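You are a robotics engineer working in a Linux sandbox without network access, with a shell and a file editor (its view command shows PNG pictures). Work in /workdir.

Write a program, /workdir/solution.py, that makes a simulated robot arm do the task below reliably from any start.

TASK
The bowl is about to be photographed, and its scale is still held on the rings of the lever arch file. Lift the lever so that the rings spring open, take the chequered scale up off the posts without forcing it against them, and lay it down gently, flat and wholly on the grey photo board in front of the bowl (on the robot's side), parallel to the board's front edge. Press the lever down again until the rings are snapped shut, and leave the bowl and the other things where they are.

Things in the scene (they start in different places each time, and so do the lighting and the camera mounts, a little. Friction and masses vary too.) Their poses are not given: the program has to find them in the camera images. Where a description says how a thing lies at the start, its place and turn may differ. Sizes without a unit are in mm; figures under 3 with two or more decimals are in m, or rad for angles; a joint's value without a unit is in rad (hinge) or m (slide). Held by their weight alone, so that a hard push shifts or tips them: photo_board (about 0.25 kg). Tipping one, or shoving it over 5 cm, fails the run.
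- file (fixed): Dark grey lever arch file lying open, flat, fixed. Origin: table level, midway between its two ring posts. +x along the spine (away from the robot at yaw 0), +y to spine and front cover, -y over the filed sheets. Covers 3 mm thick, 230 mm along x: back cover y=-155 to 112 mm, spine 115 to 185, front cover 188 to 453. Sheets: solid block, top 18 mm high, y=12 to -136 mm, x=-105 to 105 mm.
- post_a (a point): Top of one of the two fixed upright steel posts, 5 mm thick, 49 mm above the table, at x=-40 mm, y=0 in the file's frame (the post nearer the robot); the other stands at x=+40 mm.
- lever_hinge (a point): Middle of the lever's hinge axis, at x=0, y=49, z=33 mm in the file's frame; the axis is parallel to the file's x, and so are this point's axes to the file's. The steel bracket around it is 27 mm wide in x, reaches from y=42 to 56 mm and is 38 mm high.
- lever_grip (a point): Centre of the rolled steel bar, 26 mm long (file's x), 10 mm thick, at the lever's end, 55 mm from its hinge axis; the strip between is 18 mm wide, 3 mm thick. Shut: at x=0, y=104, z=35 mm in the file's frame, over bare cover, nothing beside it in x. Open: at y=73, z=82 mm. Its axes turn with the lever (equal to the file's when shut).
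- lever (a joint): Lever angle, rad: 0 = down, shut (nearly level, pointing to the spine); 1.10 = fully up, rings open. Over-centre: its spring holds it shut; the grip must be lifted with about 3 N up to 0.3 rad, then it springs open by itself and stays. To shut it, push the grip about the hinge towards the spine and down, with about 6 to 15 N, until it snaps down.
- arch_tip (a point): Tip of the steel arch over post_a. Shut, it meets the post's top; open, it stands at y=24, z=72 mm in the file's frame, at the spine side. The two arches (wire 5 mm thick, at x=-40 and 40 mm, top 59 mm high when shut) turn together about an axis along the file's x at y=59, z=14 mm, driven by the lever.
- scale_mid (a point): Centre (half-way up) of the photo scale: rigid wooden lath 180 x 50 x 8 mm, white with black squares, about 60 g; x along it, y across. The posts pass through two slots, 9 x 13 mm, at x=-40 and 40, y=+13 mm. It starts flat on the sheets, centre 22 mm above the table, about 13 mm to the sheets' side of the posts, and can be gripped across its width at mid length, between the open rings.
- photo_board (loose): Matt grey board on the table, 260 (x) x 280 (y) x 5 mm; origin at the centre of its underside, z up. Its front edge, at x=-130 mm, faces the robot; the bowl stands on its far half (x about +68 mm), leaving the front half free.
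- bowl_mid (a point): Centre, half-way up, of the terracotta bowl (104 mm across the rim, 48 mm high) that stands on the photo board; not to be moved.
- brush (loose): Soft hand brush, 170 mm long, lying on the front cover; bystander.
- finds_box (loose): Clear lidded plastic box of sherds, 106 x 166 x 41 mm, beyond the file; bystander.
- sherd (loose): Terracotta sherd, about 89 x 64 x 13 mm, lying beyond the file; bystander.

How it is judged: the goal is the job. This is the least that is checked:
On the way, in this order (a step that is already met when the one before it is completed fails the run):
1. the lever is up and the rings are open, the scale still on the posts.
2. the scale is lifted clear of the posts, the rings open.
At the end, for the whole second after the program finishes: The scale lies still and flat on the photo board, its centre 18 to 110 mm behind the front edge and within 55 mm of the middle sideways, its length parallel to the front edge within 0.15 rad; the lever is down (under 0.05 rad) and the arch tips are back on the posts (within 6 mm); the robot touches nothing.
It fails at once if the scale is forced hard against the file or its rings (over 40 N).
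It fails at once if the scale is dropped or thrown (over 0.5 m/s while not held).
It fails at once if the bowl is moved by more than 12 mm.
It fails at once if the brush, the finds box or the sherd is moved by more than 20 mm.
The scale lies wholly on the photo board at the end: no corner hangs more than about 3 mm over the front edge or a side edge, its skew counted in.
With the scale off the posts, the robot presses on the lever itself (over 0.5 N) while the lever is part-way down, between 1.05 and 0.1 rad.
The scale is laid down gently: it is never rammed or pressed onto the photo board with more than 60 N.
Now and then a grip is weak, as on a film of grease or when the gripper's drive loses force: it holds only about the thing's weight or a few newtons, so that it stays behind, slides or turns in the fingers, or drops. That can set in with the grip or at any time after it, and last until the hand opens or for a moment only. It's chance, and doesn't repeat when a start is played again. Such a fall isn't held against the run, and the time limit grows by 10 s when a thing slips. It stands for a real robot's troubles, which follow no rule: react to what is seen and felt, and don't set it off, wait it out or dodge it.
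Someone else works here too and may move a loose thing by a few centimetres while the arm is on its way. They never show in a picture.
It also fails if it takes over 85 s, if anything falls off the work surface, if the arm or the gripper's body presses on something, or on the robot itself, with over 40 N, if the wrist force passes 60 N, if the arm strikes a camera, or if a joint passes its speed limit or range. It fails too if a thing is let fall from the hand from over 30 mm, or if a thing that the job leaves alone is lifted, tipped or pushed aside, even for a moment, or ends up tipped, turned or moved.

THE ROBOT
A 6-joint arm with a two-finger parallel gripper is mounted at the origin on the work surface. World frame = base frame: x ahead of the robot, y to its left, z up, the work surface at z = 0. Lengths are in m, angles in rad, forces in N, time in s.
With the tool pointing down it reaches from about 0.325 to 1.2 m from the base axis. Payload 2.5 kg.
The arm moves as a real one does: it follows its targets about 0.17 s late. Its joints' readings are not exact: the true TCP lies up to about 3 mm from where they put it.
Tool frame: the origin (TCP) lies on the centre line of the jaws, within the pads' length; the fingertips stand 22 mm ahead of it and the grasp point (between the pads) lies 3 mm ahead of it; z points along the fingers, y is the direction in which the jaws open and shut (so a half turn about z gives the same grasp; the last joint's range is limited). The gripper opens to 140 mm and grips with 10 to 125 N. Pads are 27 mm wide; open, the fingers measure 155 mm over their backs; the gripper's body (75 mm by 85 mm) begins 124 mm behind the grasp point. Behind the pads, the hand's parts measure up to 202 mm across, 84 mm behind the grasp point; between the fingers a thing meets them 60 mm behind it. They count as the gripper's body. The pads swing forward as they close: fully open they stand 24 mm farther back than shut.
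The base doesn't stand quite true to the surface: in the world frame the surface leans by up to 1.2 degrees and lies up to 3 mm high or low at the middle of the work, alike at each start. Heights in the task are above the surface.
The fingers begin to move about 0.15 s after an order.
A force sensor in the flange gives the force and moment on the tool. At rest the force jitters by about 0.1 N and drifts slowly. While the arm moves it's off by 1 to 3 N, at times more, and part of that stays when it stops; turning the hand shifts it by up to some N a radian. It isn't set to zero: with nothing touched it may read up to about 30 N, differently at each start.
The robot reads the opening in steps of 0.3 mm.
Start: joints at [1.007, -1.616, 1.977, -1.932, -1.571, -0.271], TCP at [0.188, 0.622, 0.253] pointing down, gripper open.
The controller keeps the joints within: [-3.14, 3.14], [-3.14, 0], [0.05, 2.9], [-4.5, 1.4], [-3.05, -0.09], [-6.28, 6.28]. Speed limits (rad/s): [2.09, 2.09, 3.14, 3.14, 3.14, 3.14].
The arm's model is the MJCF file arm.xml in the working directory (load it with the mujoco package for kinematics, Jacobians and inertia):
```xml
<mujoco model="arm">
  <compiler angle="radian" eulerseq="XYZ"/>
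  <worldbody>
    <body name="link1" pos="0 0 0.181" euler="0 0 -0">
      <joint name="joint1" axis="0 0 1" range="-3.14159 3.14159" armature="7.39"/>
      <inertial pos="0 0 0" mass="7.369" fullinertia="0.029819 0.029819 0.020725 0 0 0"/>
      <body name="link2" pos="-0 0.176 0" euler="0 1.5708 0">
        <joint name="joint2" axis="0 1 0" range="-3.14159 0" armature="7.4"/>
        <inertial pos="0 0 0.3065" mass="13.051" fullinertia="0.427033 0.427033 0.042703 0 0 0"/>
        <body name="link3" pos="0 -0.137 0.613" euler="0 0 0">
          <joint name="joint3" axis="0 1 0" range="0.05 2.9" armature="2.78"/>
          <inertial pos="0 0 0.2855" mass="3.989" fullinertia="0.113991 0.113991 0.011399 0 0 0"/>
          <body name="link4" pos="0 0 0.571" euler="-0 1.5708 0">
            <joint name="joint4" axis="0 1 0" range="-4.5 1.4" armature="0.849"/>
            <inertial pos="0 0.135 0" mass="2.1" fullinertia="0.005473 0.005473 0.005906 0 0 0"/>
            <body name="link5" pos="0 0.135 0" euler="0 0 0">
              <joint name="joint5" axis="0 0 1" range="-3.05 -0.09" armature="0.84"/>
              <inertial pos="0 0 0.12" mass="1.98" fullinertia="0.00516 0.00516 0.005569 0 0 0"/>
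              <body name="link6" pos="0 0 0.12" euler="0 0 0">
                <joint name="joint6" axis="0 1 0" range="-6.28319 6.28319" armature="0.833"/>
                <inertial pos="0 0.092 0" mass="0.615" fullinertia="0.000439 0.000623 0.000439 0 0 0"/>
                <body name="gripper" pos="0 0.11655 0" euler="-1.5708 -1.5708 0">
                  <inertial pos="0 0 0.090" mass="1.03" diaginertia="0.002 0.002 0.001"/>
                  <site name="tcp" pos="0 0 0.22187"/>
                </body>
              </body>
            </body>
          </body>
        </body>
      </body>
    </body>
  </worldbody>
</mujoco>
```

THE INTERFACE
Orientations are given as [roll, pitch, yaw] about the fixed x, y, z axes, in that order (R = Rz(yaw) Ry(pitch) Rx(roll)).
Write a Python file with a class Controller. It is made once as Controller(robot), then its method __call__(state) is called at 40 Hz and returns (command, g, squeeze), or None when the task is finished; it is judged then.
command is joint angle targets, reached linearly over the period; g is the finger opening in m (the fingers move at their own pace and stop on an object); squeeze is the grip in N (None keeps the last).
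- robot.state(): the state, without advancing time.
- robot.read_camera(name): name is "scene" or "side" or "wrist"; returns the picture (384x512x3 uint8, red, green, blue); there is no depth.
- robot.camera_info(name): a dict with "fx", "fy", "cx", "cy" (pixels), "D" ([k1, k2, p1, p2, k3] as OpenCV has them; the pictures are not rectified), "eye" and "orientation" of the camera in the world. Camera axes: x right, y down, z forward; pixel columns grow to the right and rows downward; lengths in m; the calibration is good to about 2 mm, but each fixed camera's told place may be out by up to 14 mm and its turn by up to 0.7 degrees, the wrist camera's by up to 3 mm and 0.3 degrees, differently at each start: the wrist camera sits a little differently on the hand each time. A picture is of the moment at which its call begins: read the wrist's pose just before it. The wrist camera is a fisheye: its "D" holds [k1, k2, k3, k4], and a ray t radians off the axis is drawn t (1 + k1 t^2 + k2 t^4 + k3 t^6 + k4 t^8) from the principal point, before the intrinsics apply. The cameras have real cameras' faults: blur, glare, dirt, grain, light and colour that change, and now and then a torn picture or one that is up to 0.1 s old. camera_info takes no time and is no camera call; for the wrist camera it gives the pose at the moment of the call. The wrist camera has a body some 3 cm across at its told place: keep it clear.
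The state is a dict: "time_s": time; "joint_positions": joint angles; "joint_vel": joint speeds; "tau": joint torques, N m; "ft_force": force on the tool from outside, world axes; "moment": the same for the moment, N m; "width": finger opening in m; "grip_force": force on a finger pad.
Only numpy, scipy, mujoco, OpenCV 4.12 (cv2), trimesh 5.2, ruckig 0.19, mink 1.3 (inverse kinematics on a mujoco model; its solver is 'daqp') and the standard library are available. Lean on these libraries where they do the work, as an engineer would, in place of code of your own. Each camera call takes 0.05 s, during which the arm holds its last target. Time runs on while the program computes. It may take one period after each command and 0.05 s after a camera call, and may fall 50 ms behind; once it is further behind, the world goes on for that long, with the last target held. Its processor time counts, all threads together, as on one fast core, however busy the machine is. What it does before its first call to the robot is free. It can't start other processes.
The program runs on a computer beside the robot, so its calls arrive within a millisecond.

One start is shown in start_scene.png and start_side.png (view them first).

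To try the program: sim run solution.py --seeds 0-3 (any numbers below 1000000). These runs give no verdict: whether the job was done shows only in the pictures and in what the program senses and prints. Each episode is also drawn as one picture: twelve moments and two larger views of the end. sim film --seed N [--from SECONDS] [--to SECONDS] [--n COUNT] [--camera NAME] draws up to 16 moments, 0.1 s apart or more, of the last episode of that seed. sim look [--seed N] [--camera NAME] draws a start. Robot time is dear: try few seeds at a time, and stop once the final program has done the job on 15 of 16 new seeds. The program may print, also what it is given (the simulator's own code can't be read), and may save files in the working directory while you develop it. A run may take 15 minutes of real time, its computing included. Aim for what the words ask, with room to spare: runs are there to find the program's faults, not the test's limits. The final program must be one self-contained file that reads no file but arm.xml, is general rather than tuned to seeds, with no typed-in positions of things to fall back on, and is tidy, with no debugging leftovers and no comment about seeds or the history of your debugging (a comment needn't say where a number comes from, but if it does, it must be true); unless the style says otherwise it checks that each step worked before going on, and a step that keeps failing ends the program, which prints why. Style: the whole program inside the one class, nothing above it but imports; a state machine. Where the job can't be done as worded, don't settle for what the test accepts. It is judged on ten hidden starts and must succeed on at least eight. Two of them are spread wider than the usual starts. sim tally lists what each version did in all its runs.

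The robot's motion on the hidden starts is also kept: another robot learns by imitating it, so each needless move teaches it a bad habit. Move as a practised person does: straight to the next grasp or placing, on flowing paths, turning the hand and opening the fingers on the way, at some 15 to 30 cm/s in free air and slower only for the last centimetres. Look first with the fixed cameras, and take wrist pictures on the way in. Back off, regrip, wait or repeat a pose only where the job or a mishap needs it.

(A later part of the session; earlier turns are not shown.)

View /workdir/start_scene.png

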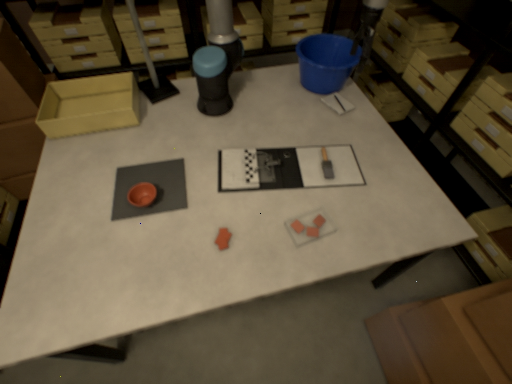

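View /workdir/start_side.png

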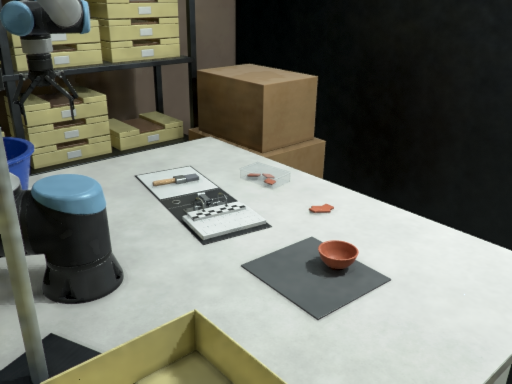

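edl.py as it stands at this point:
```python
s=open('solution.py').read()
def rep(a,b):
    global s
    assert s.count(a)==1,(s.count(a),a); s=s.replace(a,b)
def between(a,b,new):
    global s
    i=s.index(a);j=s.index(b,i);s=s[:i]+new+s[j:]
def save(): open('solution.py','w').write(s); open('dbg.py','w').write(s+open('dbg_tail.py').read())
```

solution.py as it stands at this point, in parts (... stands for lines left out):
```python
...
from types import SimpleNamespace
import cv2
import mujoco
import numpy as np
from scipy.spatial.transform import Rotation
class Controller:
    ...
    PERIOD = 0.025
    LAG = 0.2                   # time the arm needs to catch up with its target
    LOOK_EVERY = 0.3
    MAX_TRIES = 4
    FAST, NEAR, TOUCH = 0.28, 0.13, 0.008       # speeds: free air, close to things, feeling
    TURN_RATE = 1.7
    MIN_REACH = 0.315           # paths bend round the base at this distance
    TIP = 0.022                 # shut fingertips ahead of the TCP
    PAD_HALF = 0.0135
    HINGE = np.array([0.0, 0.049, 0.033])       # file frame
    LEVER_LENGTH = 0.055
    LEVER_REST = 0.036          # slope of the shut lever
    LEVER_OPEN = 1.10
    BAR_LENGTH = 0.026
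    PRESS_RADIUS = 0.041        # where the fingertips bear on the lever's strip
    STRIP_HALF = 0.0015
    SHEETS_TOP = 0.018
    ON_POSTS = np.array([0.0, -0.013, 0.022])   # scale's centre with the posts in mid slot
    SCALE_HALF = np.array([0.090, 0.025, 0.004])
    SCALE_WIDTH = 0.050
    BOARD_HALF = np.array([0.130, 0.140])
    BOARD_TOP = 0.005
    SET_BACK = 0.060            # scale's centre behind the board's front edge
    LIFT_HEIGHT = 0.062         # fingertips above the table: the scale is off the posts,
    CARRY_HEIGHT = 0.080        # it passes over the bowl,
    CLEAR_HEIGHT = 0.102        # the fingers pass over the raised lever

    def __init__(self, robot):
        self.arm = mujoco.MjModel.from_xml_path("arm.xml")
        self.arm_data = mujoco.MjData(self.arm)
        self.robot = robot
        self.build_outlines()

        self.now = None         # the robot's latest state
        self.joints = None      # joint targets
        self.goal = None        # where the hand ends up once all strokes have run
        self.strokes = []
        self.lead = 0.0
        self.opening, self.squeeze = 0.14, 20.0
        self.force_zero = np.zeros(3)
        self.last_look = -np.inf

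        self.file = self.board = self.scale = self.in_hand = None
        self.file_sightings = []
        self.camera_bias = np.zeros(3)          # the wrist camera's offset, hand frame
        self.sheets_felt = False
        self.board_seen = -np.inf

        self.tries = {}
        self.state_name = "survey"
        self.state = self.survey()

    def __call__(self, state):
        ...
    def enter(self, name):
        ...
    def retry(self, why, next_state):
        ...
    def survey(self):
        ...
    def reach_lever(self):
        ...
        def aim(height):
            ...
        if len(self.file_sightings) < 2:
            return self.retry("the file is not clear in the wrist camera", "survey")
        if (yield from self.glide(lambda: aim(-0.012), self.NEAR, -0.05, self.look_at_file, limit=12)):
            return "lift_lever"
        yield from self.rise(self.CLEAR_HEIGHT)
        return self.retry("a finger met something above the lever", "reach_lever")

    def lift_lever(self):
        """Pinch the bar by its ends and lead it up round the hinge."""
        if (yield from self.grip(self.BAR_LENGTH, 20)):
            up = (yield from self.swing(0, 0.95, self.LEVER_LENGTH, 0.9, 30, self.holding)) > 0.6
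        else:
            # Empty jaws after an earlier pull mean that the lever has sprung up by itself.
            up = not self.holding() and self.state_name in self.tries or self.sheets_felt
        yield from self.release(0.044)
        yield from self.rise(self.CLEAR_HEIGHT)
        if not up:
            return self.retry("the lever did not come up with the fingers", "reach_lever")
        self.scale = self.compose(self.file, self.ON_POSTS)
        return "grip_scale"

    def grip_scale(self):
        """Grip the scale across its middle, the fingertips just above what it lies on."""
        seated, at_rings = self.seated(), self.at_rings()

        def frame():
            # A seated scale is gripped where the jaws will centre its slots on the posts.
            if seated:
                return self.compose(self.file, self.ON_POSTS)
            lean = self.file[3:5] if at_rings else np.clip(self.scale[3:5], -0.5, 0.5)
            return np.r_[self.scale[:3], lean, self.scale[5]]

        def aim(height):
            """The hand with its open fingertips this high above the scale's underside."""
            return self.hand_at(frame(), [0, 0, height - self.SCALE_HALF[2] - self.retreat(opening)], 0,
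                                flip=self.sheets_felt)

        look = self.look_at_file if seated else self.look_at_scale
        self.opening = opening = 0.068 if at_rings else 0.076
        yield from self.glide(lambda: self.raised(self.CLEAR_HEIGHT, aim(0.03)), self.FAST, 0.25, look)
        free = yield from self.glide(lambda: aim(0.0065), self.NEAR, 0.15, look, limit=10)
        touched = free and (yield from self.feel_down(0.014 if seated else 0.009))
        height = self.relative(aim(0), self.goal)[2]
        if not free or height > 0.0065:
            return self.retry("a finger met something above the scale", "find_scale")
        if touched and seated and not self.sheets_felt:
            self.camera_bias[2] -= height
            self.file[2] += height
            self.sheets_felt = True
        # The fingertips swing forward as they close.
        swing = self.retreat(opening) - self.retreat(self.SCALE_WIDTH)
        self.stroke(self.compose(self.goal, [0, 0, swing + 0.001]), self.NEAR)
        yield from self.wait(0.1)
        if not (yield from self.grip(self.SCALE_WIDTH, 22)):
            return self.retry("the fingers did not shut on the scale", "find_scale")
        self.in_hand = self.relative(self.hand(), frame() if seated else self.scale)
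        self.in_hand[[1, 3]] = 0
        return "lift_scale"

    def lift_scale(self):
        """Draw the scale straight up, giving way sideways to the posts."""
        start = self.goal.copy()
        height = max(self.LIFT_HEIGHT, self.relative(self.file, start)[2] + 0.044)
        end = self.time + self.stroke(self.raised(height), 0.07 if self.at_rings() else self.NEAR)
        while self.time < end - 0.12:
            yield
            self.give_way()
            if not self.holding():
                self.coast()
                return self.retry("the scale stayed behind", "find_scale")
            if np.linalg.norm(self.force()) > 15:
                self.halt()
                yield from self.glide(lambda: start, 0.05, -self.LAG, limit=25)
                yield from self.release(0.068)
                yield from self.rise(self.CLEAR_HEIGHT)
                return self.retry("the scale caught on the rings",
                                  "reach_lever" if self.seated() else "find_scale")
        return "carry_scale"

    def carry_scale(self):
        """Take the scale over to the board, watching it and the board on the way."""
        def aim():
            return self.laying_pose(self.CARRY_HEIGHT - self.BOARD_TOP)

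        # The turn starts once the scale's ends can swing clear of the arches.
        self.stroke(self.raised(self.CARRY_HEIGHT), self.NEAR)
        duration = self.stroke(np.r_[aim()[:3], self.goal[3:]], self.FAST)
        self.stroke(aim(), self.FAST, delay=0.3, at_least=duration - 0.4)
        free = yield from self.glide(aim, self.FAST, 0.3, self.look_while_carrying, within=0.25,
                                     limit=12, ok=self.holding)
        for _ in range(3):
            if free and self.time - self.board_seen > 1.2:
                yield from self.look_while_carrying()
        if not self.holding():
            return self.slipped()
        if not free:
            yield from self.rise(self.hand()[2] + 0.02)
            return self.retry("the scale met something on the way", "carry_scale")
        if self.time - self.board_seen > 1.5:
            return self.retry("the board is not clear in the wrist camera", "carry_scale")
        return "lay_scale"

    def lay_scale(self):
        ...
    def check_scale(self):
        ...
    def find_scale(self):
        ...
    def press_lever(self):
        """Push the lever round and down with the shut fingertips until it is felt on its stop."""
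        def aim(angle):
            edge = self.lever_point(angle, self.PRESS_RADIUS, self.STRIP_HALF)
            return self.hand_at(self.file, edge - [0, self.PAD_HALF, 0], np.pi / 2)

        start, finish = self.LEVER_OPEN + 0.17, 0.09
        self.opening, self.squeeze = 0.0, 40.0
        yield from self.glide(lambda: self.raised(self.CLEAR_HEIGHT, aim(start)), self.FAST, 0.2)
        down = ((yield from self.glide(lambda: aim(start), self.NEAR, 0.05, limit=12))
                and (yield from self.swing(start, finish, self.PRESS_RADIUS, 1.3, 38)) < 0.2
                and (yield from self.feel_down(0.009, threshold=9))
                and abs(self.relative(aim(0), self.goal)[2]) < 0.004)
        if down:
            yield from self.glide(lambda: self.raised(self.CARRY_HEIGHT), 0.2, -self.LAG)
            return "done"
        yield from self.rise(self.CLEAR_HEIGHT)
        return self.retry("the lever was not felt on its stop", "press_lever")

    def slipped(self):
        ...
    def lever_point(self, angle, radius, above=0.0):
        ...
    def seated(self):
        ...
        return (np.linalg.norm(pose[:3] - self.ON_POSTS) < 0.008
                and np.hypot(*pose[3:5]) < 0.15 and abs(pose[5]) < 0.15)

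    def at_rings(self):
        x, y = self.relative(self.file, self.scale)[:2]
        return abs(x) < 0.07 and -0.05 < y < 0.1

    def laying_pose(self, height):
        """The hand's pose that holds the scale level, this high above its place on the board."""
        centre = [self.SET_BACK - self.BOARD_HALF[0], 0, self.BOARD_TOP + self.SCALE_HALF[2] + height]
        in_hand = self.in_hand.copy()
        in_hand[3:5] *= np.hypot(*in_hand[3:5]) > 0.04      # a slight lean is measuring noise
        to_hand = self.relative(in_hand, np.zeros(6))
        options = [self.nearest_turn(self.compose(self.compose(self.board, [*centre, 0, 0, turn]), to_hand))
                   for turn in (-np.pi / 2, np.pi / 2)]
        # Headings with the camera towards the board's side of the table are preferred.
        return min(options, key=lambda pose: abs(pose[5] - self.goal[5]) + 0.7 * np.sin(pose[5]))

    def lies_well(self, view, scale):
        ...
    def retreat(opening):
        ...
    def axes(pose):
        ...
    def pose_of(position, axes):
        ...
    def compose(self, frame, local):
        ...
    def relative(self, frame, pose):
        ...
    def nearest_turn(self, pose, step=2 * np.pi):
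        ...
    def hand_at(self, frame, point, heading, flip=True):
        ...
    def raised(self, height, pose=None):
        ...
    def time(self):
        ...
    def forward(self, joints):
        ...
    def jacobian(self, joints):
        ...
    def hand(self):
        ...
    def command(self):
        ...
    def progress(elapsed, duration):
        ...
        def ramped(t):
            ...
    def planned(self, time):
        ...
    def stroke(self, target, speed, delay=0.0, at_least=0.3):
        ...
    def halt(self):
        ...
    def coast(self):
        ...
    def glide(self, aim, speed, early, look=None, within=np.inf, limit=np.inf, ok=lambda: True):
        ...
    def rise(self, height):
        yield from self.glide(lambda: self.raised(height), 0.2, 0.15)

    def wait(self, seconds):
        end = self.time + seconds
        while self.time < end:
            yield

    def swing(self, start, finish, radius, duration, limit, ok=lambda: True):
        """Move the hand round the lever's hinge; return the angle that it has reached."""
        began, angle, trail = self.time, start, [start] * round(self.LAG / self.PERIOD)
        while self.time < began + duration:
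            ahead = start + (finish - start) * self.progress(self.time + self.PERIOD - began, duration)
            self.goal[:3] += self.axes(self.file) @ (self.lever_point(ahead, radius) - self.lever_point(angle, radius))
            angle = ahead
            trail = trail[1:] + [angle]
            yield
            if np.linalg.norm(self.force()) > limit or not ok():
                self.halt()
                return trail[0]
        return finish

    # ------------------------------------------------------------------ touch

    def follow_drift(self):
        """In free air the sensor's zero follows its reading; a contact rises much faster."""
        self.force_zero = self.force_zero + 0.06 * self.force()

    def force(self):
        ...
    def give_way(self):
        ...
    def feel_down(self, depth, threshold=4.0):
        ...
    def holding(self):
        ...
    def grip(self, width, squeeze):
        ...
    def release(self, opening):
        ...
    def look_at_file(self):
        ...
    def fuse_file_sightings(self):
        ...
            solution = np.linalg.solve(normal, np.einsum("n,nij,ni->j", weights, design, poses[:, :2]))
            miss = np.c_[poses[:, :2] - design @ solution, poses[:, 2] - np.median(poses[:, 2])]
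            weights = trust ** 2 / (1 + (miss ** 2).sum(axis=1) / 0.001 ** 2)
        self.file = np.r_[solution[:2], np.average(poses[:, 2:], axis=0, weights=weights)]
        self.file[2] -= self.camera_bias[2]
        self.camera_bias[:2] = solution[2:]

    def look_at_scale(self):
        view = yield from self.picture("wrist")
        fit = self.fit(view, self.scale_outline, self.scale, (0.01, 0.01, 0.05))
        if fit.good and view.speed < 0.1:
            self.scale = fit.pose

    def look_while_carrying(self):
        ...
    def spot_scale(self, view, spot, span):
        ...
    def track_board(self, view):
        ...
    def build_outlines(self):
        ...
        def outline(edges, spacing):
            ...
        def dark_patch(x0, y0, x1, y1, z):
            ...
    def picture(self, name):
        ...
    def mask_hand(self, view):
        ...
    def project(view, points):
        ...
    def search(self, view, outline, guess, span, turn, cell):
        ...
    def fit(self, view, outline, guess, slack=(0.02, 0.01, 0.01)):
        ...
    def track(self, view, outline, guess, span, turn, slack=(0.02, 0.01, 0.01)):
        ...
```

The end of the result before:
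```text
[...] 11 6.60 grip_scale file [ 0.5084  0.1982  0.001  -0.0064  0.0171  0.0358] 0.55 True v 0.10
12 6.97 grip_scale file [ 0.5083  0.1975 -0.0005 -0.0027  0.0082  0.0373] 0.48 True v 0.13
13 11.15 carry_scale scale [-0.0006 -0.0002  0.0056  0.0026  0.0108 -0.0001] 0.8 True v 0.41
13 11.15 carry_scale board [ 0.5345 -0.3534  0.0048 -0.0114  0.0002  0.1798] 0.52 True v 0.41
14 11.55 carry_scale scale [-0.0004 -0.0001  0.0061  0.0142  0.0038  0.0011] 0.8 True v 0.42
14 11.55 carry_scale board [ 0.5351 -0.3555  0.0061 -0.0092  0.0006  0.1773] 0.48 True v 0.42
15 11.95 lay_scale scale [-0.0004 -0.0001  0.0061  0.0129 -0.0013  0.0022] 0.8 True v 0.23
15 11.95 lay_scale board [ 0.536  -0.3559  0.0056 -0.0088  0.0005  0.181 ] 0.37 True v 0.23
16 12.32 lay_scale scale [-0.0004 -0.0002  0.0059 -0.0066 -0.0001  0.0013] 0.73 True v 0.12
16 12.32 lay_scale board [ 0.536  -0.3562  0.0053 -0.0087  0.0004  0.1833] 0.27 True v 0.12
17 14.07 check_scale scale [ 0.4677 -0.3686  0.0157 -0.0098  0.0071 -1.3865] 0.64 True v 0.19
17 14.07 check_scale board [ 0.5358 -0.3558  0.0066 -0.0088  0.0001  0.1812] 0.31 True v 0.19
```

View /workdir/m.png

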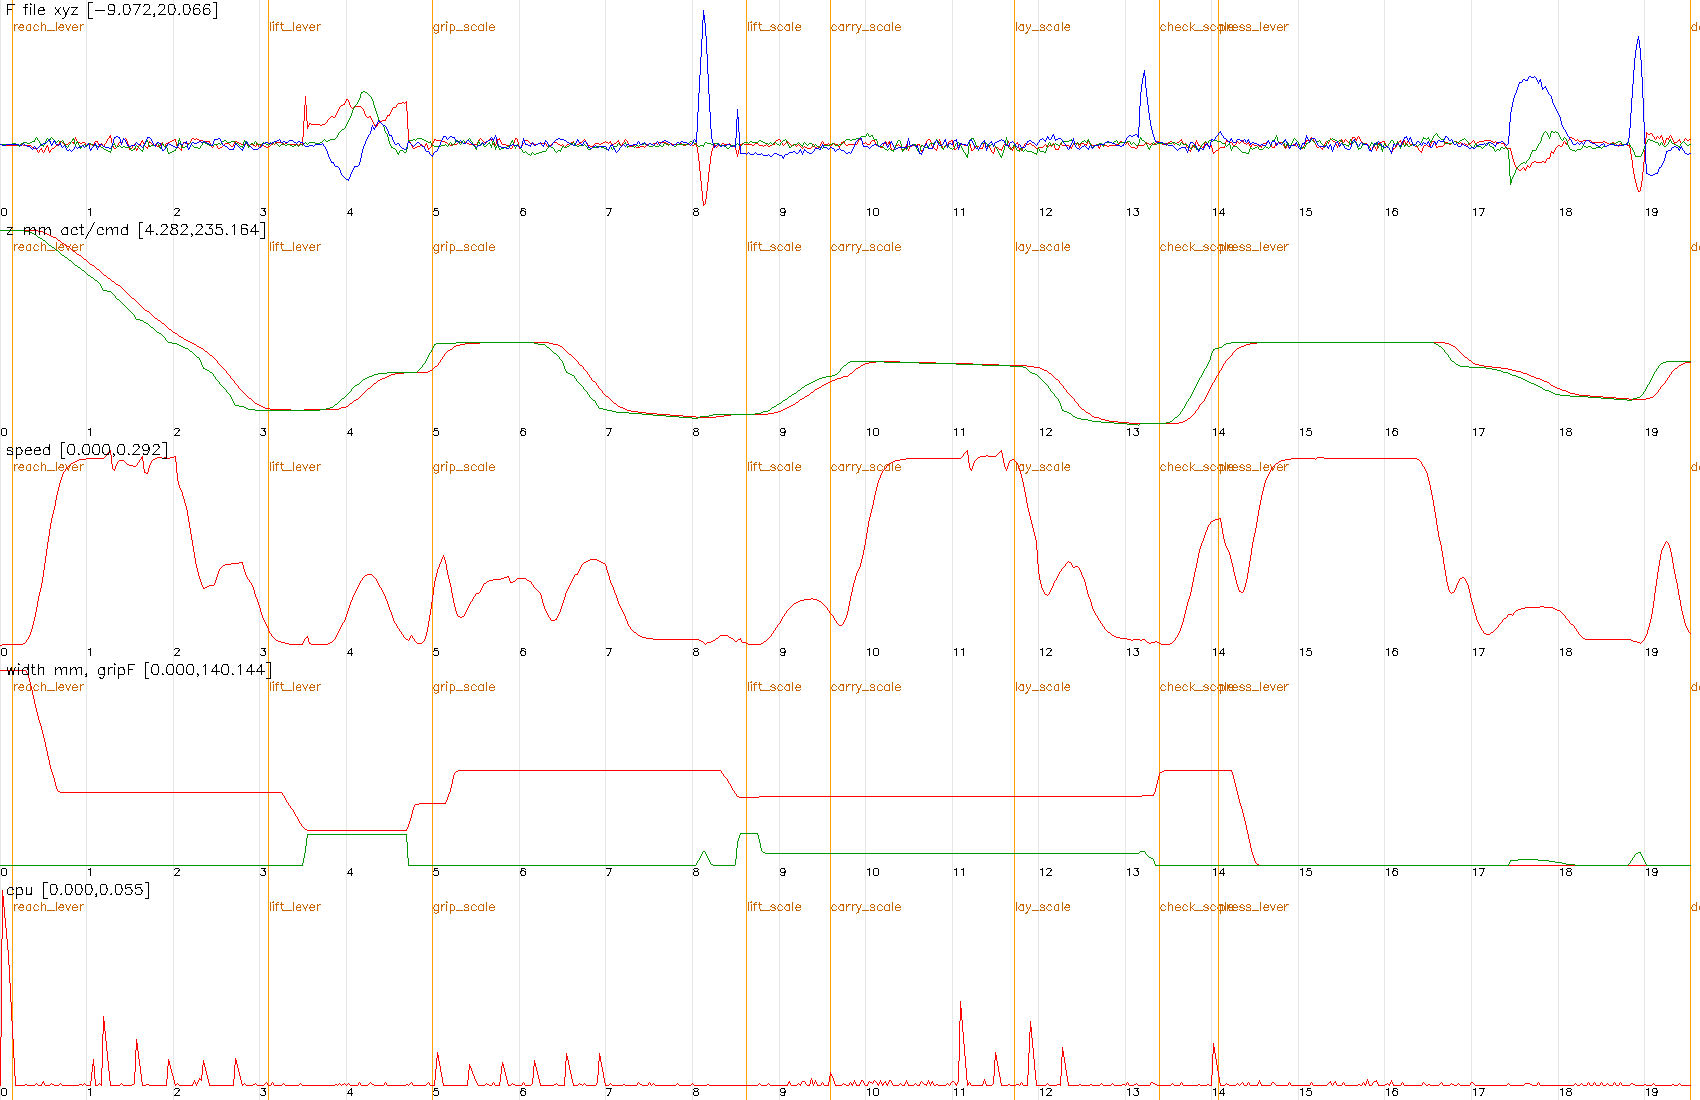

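```bash
cd /workdir; cat > inj.sh <<'E'
# usage: inj.sh state delay seed
cat solution.py dbg_tail.py > inj.py
cat >> inj.py <<F
    def hook(s,r):
        t=[t for t,n in s.L['st'] if n=='$1']
        if r is not None and t and 0<=s.time-t[0]-$2<0.15: return r[0],s.opening+0.02,r[2]
        return r
F
sim run inj.py --seeds $3
E
bash inj.sh lift_scale 0.4 5; bash inj.sh lift_scale 0.85 6;  bash inj.sh carry_scale 0.55 7; bash inj.sh lift_lever 0.85 8
```

```text
seed 5: ran (24.12 s, 0.12 s of it while the program computed)
  peaks (forces smoothed over 0.04 s; joint_speed as a share of its limit): {'wrist_N': 19.47, 'joint_speed': 0.52}
  printed:
    0.15 -> reach_lever [-0.4023  0.4607  0.2312] w 0.1401
    3.40 -> lift_lever [-0.0002  0.1039  0.0249] w 0.0520
    5.28 -> grip_scale [-0.0005  0.0793  0.0712] w 0.0441
    8.47 -> lift_scale [ 0.     -0.013   0.0169] w 0.0486
    9.2 s, lift_scale: the scale stayed behind
    9.25 -> find_scale [ 0.0001 -0.013   0.0442] w 0.0420
    10.30 -> grip_scale [ 0.001  -0.0107  0.1017] w 0.0681
    13.05 -> lift_scale [ 0.     -0.013   0.0162] w 0.0486
    14.05 -> carry_scale [ 0.0001 -0.013   0.0568] w 0.0486
    15.57 -> lay_scale [-0.0961 -0.3178  0.0745] w 0.0486
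    17.20 -> check_scale [-0.1135 -0.3692  0.0055] w 0.0648
    17.88 -> press_lever [-0.1133 -0.3694  0.0636] w 0.0681
    22.82 -> done [0.0004 0.0748 0.079 ] w 0.0000
    bias [ 0.0028 -0.0013 -0.0035] file [ 0.5429  0.1365  0.0007 -0.0087  0.0038 -0.0971] in_hand [-0.001  -0.0001  0.007  -0.0112 -0.0046 -0.013 ]
    d/r_21676806.pkl
seed 5 drawn, picture: /workdir/pics/film_32_5.png
1 run
seed 6: ran (25.18 s, 0.06 s of it while the program computed)
  peaks (forces smoothed over 0.04 s; joint_speed as a share of its limit): {'wrist_N': 22.6, 'joint_speed': 0.52}
  printed:
    0.15 -> reach_lever [-0.3526  0.381   0.2312] w 0.1401
    3.10 -> lift_lever [-0.0001  0.1039  0.0248] w 0.0520
    5.00 -> grip_scale [-0.0004  0.0793  0.0712] w 0.0441
    8.80 -> lift_scale [ 0.0001 -0.013   0.0169] w 0.0486
    9.78 -> carry_scale [ 0.0001 -0.013   0.0561] w 0.0486
    10.0 s, carry_scale: the scale slipped out of the fingers
    10.03 -> find_scale [-0.0009 -0.0155  0.067 ] w 0.0420
    10.93 -> grip_scale [-0.0009 -0.0157  0.1017] w 0.0681
    13.56 -> lift_scale [ 0.     -0.013   0.0166] w 0.0486
    14.56 -> carry_scale [ 0.0001 -0.013   0.057 ] w 0.0496
    16.28 -> lay_scale [-0.1161 -0.3682  0.0743] w 0.0496
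    18.11 -> check_scale [-0.142  -0.4297  0.0042] w 0.0657
    18.78 -> press_lever [-0.1417 -0.43    0.0624] w 0.0681
    23.88 -> done [0.0003 0.0748 0.0791] w 0.0000
    bias [ 0.0002 -0.0013  0.0012] file [ 0.4956  0.198  -0.0001 -0.0093  0.0087 -0.0547] in_hand [ 0.0008 -0.      0.0057  0.0164 -0.0001  0.0021]
    d/r_21679630.pkl
seed 6 drawn, picture: /workdir/pics/film_33_6.png
1 run
seed 7: stopped at 13.27 s: the force at the wrist passed 60 N (13.27 s, 0.09 s of it while the program computed)
  peaks (forces smoothed over 0.04 s; joint_speed as a share of its limit): {'wrist_N': 75.24, 'joint_speed': 0.51}
  printed:
    0.15 -> reach_lever [-0.2964  0.4566  0.2312] w 0.1401
    3.12 -> lift_lever [-0.0001  0.1039  0.0249] w 0.0520
    5.03 -> grip_scale [-0.0003  0.0793  0.0712] w 0.0441
    8.62 -> lift_scale [ 0.     -0.013   0.0169] w 0.0486
    9.60 -> carry_scale [ 0.0001 -0.013   0.0561] w 0.0486
    10.5 s, carry_scale: the scale slipped out of the fingers
    10.53 -> find_scale [-0.0113 -0.1638  0.0771] w 0.0420
    11.72 -> grip_scale [-0.0529 -0.1378  0.1174] w 0.1100
    13.3 s, grip_scale: a finger met something above the scale
    13.27 -> find_scale [-0.0116 -0.1668  0.01  ] w 0.0760
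seed 7 drawn, picture: /workdir/pics/film_34_7.png
1 run
seed 8: ran (23.92 s)
  peaks (forces smoothed over 0.04 s; joint_speed as a share of its limit): {'wrist_N': 21.8, 'joint_speed': 0.51}
  printed:
    0.15 -> reach_lever [-0.2492  0.4938  0.2312] w 0.1401
    3.12 -> lift_lever [-0.0001  0.1039  0.0249] w 0.0520
    5.0 s, lift_lever: the lever did not come up with the fingers
    4.95 -> reach_lever [0.     0.0923 0.0706] w 0.0441
    6.05 -> lift_lever [-0.0002  0.1039  0.0249] w 0.0520
    7.95 -> grip_scale [-0.0002  0.0794  0.0712] w 0.0441
    11.55 -> lift_scale [ 0.     -0.013   0.0169] w 0.0486
    12.53 -> carry_scale [ 0.0001 -0.013   0.0561] w 0.0486
    14.85 -> lay_scale [-0.0442 -0.5526  0.0729] w 0.0486
    16.45 -> check_scale [-0.0378 -0.5933  0.0048] w 0.0648
    17.12 -> press_lever [-0.0377 -0.5935  0.063 ] w 0.0681
    22.62 -> done [0.0004 0.0747 0.0788] w 0.0000
    bias [ 0.0001 -0.0001 -0.0003] file [ 0.4618  0.1595  0.0003 -0.0112  0.0021  0.124 ] in_hand [ 0.0011  0.0004  0.0055  0.0006  0.0029 -0.0018]
    d/r_21683655.pkl
seed 8 drawn, picture: /workdir/pics/film_35_8.png
1 run
```

```bash
cd /workdir; sim film --seed 7 --from 10.2 --to 13.3 --n 12 --camera wrist; sim film --seed 7 --from 12.8 --to 13.3 --n 2 --camera side; ls -t pics | head -3
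```

View /workdir/pics/film_34_7.png

```text
picture: /workdir/pics/part_0_7.png
picture: /workdir/pics/part_1_7.png
part_1_7.png
part_0_7.png
film_35_8.png
```

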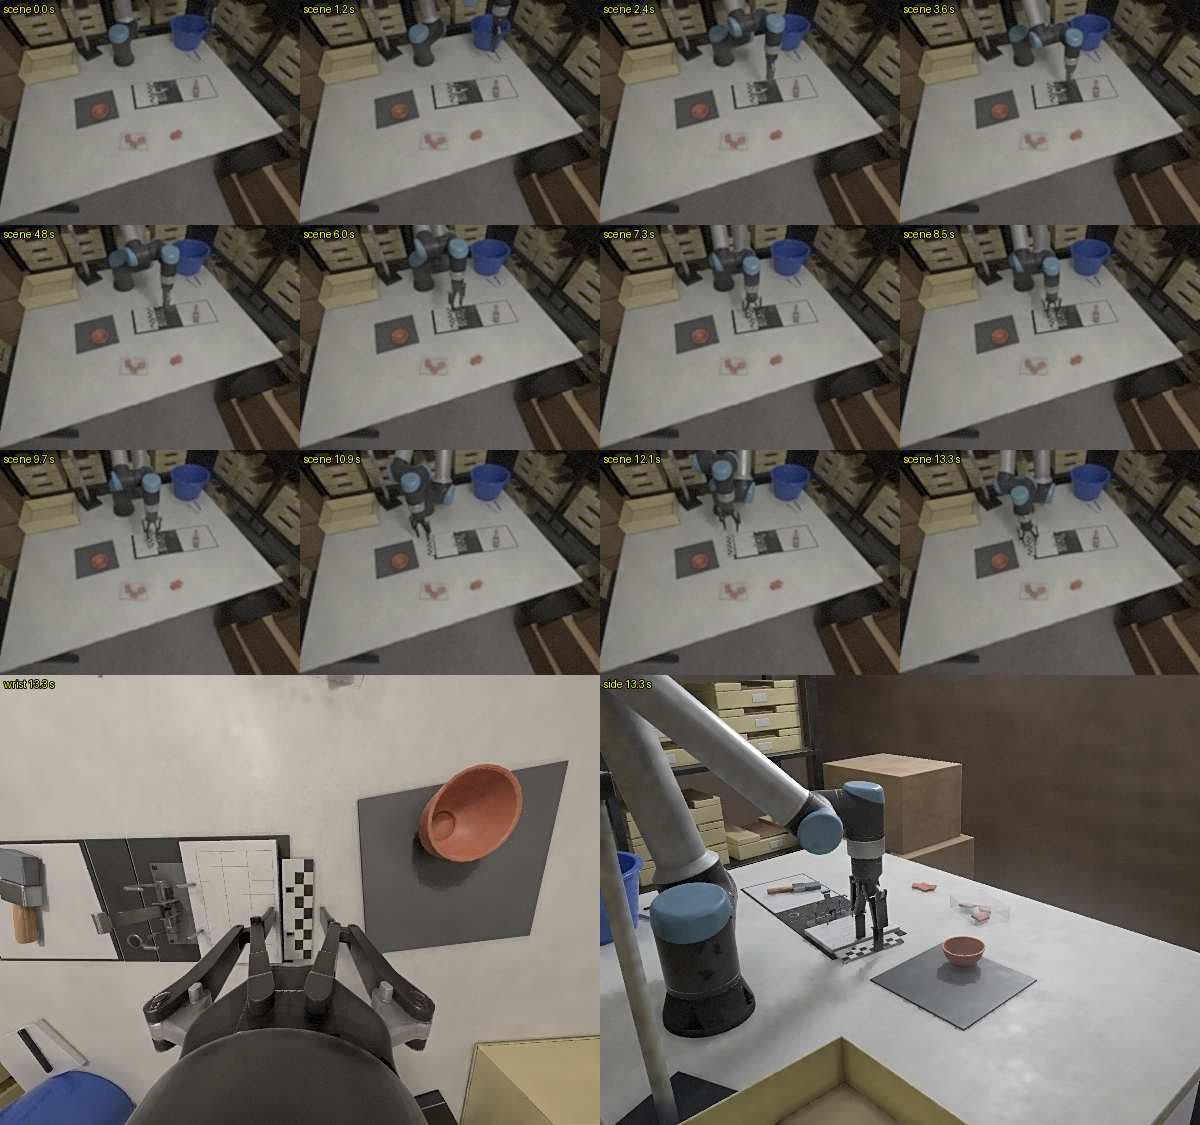

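```bash
cd /workdir; cat > t3.py <<'E'
import pickle,glob,numpy as np,cv2
from solution import *
C=Controller(None)
for f in sorted(glob.glob('d/r_*')):
    L=pickle.load(open(f,'rb'));F=L['file'];o=[]
    for d in L['views']:
        v=SimpleNamespace(**d);h=C.relative(F,d['hand'])
        if not d['fisheye'] or abs(h[5]-1.57)>.5 or abs(h[0])>.03: continue
        x,y=np.meshgrid([-.022,-.019,-.005,0,.005,.019,.022],np.linspace(.088,.106,10))
        P=np.c_[x.ravel(),y.ravel(),0*x.ravel()+.037];u,_=C.project(v,F[:3]+P@C.axes(F).T)
        I=cv2.remap(d['image'].astype('f4'),u[None].astype('f4'),None,1).reshape(x.shape)
        r=np.log((I[:,2:5].mean(1)+5)/(np.maximum(I[:,:2].mean(1),I[:,5:].mean(1))+5))
        o.append('%s z%.0f %.2f'%(d['state'][:4],h[2]*1e3,np.median(r)))
    print(o)
E
python t3.py
```

```text
['reac z95 0.61', 'reac z60 0.63', 'grip z76 -0.05', 'grip z100 -0.06']
['reac z95 0.65', 'reac z54 0.47', 'grip z75 -0.05', 'grip z101 -0.08']
['reac z95 0.77', 'reac z56 0.60', 'grip z74 -0.01', 'grip z99 -0.07']
['reac z91 0.50', 'reac z48 0.43', 'grip z72 -0.16', 'grip z98 -0.09']
['reac z93 0.59', 'reac z54 0.34', 'grip z75 -0.06', 'grip z101 -0.09']
['reac z94 0.46', 'reac z57 0.20', 'grip z72 -0.02', 'grip z97 -0.01']
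['reac z95 0.62', 'reac z55 0.35', 'grip z76 0.10', 'grip z102 0.10']
['reac z97 0.65', 'reac z58 0.60', 'reac z78 0.74', 'reac z87 0.65', 'grip z76 -0.03', 'grip z101 -0.06']
```

```bash
cd /workdir; python - <<'E'
from edl import *
between('    def lift_lever(self):','    def lift_scale','''    def lift_lever(self):
        """Pinch the bar by its ends and lead it up round the hinge."""
        gripped = yield from self.grip(self.BAR_LENGTH, 20)
        # Empty jaws after an earlier pull mean that the lever has sprung up by itself.
        sprung = self.lever_pulled and not self.holding()
        led_up = gripped and (yield from self.swing(0, 0.95, self.LEVER_LENGTH, 0.9, 30, self.holding))
        self.lever_pulled |= gripped
        yield from self.release(0.044)
        yield from self.rise(self.CLEAR_HEIGHT)
        if sprung or (led_up and not (yield from self.lever_looks_shut())):
            self.scale = self.compose(self.file, self.ON_POSTS)
            return "grip_scale"
        return self.retry("the lever did not come up with the fingers", "reach_lever")

    def grip_scale(self):
        """Grip the scale across its width, the fingertips just above what it lies on."""
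        seated = self.seated()
        along, opening, obstacle = (0.0, 0.068, 0.0) if seated else self.plan_grip()
        if obstacle > 0.004:
            return self.retry("there is no room for a finger beside the scale", "nudge_scale")

        def aim(height):
            """The hand with its open fingertips this high above the scale's underside."""
            point = [along, 0, height - self.SCALE_HALF[2] - self.retreat(opening)]
            return self.hand_at(self.grip_frame(seated), point, 0, flip=self.sheets_felt)

        look = self.look_at_file if seated else self.look_at_scale
        self.opening = opening
        yield from self.glide(lambda: self.raised(self.CLEAR_HEIGHT, aim(0.03)), self.FAST, 0.25, look)
        free = yield from self.glide(lambda: aim(0.0055 if seated else 0.02), self.NEAR, 0.15, look, limit=10)
        if free and not seated:
            free = yield from self.glide(lambda: aim(0.005 + obstacle), 0.02, 0.1, limit=5)
        touched = free and (yield from self.feel_down(0.013 if seated else 0.008 + obstacle))
        height = self.relative(aim(0), self.goal)[2]
        if not free or height > 0.0065:
            return self.retry("a finger met something above the scale", "find_scale")
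        if touched and seated and not self.sheets_felt:
            self.camera_bias[2] -= height
            self.file[2] += height
            self.sheets_felt = True
        # The fingertips swing forward as they close.
        swing = self.retreat(opening) - self.retreat(self.SCALE_WIDTH)
        self.stroke(self.compose(self.goal, [0, 0, swing + 0.001]), self.NEAR)
        yield from self.wait(0.1)
        if not (yield from self.grip(self.SCALE_WIDTH, 22)):
            return self.retry("the fingers did not shut on the scale", "find_scale")
        self.in_hand = self.relative(self.hand(), self.grip_frame(seated) if seated else self.scale)
        self.in_hand[[1, 3]] = 0
        return "lift_scale"

    def nudge_scale(self):
        """With a shut fingertip on it, slide a fallen scale off or away from what it lies against."""
        axes = self.axes(self.scale)
        if abs(axes[2, 1]) > self.STEEP:
            side = -np.sign(axes[2, 1])
        else:
            side = min((-1, 1), key=lambda s: self.obstacle_under_finger(self.scale, 0, s * 0.036))
        level = np.r_[self.scale[:3], self.file[3:5], np.arctan2(axes[1, 0], axes[0, 0])]
        self.opening, self.squeeze = 0.0, 40.0
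        top = self.hand_at(level, [0, 0, 0.012 + 0.02 * np.hypot(*axes[2, :2])], 0)
        yield from self.glide(lambda: self.raised(self.CLEAR_HEIGHT, top), self.FAST, 0.2)
        if (yield from self.glide(lambda: top, 0.08, 0.1, limit=8)):
            yield from self.feel_down(0.02)
        for _ in range(44):
            self.goal[:3] += side * 0.0005 * self.axes(level)[:, 1]
            self.goal[2] += np.clip(6e-6 * (self.force()[2] - 6), -1e-4, 3e-4)
            yield
            if np.linalg.norm(self.force()) > 25:
                self.halt()
                break
        yield from self.rise(self.CLEAR_HEIGHT)
        return "find_scale"

''')
rep("        self.sheets_felt = False\n","        self.lever_pulled = self.sheets_felt = False\n")
rep("    BOARD_HALF = np","    STEEP = 0.25                # a scale that slopes more across its width is propped up\n    BOARD_HALF = np")
rep("""        duration = self.stroke(np.r_[aim()[:3], self.goal[3:]], self.FAST)
""","""        # The path curves in from the side, over the board's front half rather than over the bowl.
        backwards = self.axes(self.board)[:, 0]
        forwards = backwards * min(0.0, (aim() - self.goal)[:3] @ backwards)
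        self.stroke(self.goal + np.r_[0.6 * forwards, 0, 0, 0], 0.15)
        duration = self.stroke(np.r_[aim()[:3], self.goal[3:]], self.FAST)
""")
rep("self.PRESS_RADIUS, 1.3, 38)) < 0.2","self.PRESS_RADIUS, 1.3, 38))")
between("    def swing(self","    # ------------------------------------------------------------------ touch",'''    def swing(self, start, finish, radius, duration, limit, ok=lambda: True):
        """Move the hand round the lever's hinge; return False, stopped, as a glide would."""
        began, point = self.time, self.lever_point(start, radius)
        while self.time < began + duration:
            share = self.progress(self.time + self.PERIOD - began, duration)
            previous, point = point, self.lever_point(start + (finish - start) * share, radius)
            self.goal[:3] += self.axes(self.file) @ (point - previous)
            yield
            if np.linalg.norm(self.force()) > limit or not ok():
                self.halt()
                return False
        return True

''')
rep("    def laying_pose(",'''    def grip_frame(self, seated):
        """A seated scale is gripped where the jaws will centre its slots on the posts."""
        if seated:
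            return self.compose(self.file, self.ON_POSTS)
        return np.r_[self.scale[:3], self.file[3:5] if self.at_rings() else self.scale[3:5], self.scale[5]]

    def obstacle_under_finger(self, frame, along, across):
        """How far things rise above the scale's underside where a finger would come down."""
        grid = np.meshgrid(along + np.linspace(-0.015, 0.015, 7),
                           across + np.sign(across) * np.linspace(0, 0.009, 3), -self.SCALE_HALF[2])
        points = frame[:3] + np.reshape(grid, (3, -1)).T @ self.axes(frame).T
        rise = 0.0
        for pose, blocks in ((self.file, self.FILE_BLOCKS), (self.board, self.BOARD_BLOCKS)):
            x, y, z = 1000 * ((points - pose[:3]) @ self.axes(pose)).T
            for x0, x1, y0, y1, top in blocks:
                rise = np.max(top - z[(x0 < x) & (x < x1) & (y0 < y) & (y < y1)], initial=rise)
        return rise / 1000

    def plan_grip(self):
        """For a fallen scale: the place along it, the opening, and the obstacle left in the way."""
        if abs(self.axes(self.scale)[2, 1]) > self.STEEP:
            return 0.0, 0.0, np.inf
        frame = self.grip_frame(False)
        grips = [(along, opening, max(self.obstacle_under_finger(frame, along, s * opening / 2) for s in (-1, 1)))
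                 for opening in (0.07, 0.06) for along in (0.0, -0.02, 0.02, -0.045, 0.045)]
        return min(grips, key=lambda grip: max(grip[2], 0.0025))

    def laying_pose(''')
rep("    def __init__(self, robot):",'''    # What a finger could land on, as (x0, x1, y0, y1, top) in mm.
    FILE_BLOCKS = ((-115, 115, -155, 453, 3), (-105, 105, -136, 12, 18),        # covers, sheets
                   (-44, -36, -4, 64, 80), (36, 44, -4, 64, 80), (-14, 14, 42, 80, 87))     # rings, lever
    BOARD_BLOCKS = ((-130, 130, -140, 140, 5), (12, 124, -100, 100, 53))        # board, the bowl's zone

    def __init__(self, robot):''')
rep("    def look_at_scale(self):",'''    def lever_looks_shut(self):
        """Whether bright steel shows against the dark cover where the shut lever's end would be."""
        view = yield from self.picture("wrist")
        x, y = np.meshgrid([-0.005, 0, 0.005, -0.022, -0.019, 0.019, 0.022], np.linspace(0.088, 0.106, 10))
        points = np.c_[x.ravel(), y.ravel(), np.full(x.size, 0.037)]
        pixels, _ = self.project(view, self.file[:3] + points @ self.axes(self.file).T)
        grey = cv2.remap(view.image, pixels.reshape(*x.shape, 2).astype(np.float32), None, cv2.INTER_LINEAR) + 5
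        beside = np.maximum(grey[:, 3:5].mean(axis=1), grey[:, 5:].mean(axis=1))
        return np.median(grey[:, :3].mean(axis=1) / beside) > 1.3

    def look_at_scale(self):''')
save()
E
bash inj.sh carry_scale 0.55 7; bash inj.sh carry_scale 0.2 9;  bash inj.sh carry_scale 0.8 10; bash inj.sh lift_lever 1.05 11
```

```text
seed 7: ran (26.72 s, 0.15 s of it while the program computed)
  peaks (forces smoothed over 0.04 s; joint_speed as a share of its limit): {'wrist_N': 23.43, 'joint_speed': 0.51}
  printed:
    0.15 -> reach_lever [-0.2964  0.4566  0.2312] w 0.1401
    3.13 -> lift_lever [-0.0001  0.1038  0.0249] w 0.0520
    5.11 -> grip_scale [-0.0003  0.0793  0.0796] w 0.0441
    8.66 -> lift_scale [ 0.     -0.013   0.0169] w 0.0486
    9.63 -> carry_scale [ 0.0001 -0.013   0.0561] w 0.0486
    10.7 s, carry_scale: the scale slipped out of the fingers
    10.66 -> find_scale [-0.0401 -0.1985  0.0764] w 0.0380
    11.93 -> grip_scale [-0.0773 -0.166   0.1169] w 0.1100
    15.75 -> lift_scale [-0.0016 -0.1781  0.0007] w 0.0486
    16.57 -> carry_scale [-0.0014 -0.1782  0.053 ] w 0.0486
    17.88 -> lay_scale [-0.028  -0.4333  0.0738] w 0.0486
    19.73 -> check_scale [-0.0114 -0.473   0.0045] w 0.0648
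    20.40 -> press_lever [-0.0113 -0.4731  0.0627] w 0.0681
    25.43 -> done [0.0004 0.0748 0.0789] w 0.0000
    bias [-0.0001 -0.0002 -0.0001] file [ 0.4521  0.1292  0.0007 -0.0139  0.0036 -0.1195] in_hand [-0.0459 -0.      0.0034  0.0292  0.01    0.0039]
    d/r_21700694.pkl
seed 7 drawn, picture: /workdir/pics/film_36_7.png
1 run
seed 9: ran (26.87 s, 0.1 s of it while the program computed)
  peaks (forces smoothed over 0.04 s; joint_speed as a share of its limit): {'wrist_N': 20.87, 'joint_speed': 0.52}
  printed:
    0.15 -> reach_lever [-0.3629  0.6311  0.2312] w 0.1401
    3.75 -> lift_lever [-0.0001  0.1039  0.0249] w 0.0520
    5.72 -> grip_scale [-0.0009  0.0795  0.0796] w 0.0441
    9.10 -> lift_scale [ 0.0001 -0.013   0.0169] w 0.0486
    10.07 -> carry_scale [ 0.0001 -0.0131  0.0562] w 0.0486
    10.7 s, carry_scale: the scale slipped out of the fingers
    10.65 -> find_scale [-0.0521 -0.0637  0.0791] w 0.0420
    11.70 -> grip_scale [-0.101  -0.0588  0.1188] w 0.1100
    15.60 -> lift_scale [-0.0024 -0.0357  0.0171] w 0.0486
    16.57 -> carry_scale [-0.0023 -0.0358  0.0563] w 0.0486
    18.07 -> lay_scale [-0.2954 -0.3109  0.0747] w 0.0486
    19.77 -> check_scale [-0.3334 -0.3384  0.0082] w 0.0648
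    20.43 -> press_lever [-0.3334 -0.3386  0.0616] w 0.0681
    25.57 -> done [0.0004 0.0747 0.0791] w 0.0000
    bias [ 0.0008 -0.0019 -0.0012] file [ 0.6192  0.026   0.0006 -0.0065  0.0041  0.1209] in_hand [-0.0206 -0.      0.006  -0.025  -0.0011 -0.0006]
    d/r_21703449.pkl
seed 9 drawn, picture: /workdir/pics/film_37_9.png
1 run
seed 10: ran (27.06 s, 0.11 s of it while the program computed)
  peaks (forces smoothed over 0.04 s; joint_speed as a share of its limit): {'wrist_N': 28.11, 'joint_speed': 0.53}
  printed:
    0.15 -> reach_lever [-0.5317  0.3972  0.2312] w 0.1401
    3.62 -> lift_lever [-0.0001  0.1039  0.0248] w 0.0520
    5.60 -> grip_scale [-0.      0.0794  0.0796] w 0.0441
    8.80 -> lift_scale [ 0.0001 -0.013   0.0169] w 0.0486
    9.78 -> carry_scale [ 0.0001 -0.013   0.0561] w 0.0486
    11.0 s, carry_scale: the scale slipped out of the fingers
    10.97 -> find_scale [-0.1076 -0.2859  0.0765] w 0.0420
    12.22 -> grip_scale [-0.1457 -0.2548  0.1162] w 0.1100
    16.01 -> lift_scale [-0.0994 -0.265   0.    ] w 0.0486
    16.83 -> carry_scale [-0.0993 -0.2651  0.0525] w 0.0486
    17.83 -> lay_scale [-0.1783 -0.4707  0.0748] w 0.0486
    19.58 -> check_scale [-0.1974 -0.5478  0.0067] w 0.0648
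    20.26 -> press_lever [-0.1973 -0.548   0.0647] w 0.0681
    25.76 -> done [0.0004 0.0748 0.0789] w 0.0000
    bias [-0.0008  0.0015 -0.0026] file [ 0.6458  0.1152 -0.001  -0.0098  0.0069 -0.1552] in_hand [-0.0004 -0.      0.0053 -0.0085 -0.0018  0.0014]
    d/r_21706086.pkl
seed 10 drawn, picture: /workdir/pics/film_38_10.png
1 run
seed 11: ran (21.77 s)
  peaks (forces smoothed over 0.04 s; joint_speed as a share of its limit): {'wrist_N': 42.16, 'joint_speed': 0.51}
  printed:
    0.15 -> reach_lever [-0.4731  0.501   0.2312] w 0.1401
    3.67 -> lift_lever [-0.0001  0.1039  0.0249] w 0.0520
    5.6 s, lift_lever: the lever did not come up with the fingers
    5.60 -> reach_lever [-0.0016  0.0826  0.0707] w 0.0441
    6.70 -> lift_lever [-0.0002  0.1039  0.0249] w 0.0520
    8.25 -> grip_scale [0.0004 0.104  0.0793] w 0.0441
    11.43 -> lift_scale [ 0.0001 -0.013   0.0169] w 0.0486
    12.40 -> carry_scale [ 0.0001 -0.013   0.0562] w 0.0486
    13.65 -> lay_scale [ 0.0514 -0.2507  0.0748] w 0.0486
    15.20 -> check_scale [ 0.0553 -0.3335  0.0043] w 0.0648
    15.88 -> press_lever [ 0.0554 -0.3336  0.0625] w 0.0681
    20.48 -> done [0.0004 0.0748 0.0788] w 0.0000
    bias [-0.0015 -0.0023 -0.0028] file [ 0.5706  0.0521  0.0005 -0.0123  0.001  -0.209 ] in_hand [-0.0007  0.0007  0.0059  0.0212  0.0137  0.0003]
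    d/r_21708438.pkl
seed 11 drawn, picture: /workdir/pics/film_39_11.png
1 run
```

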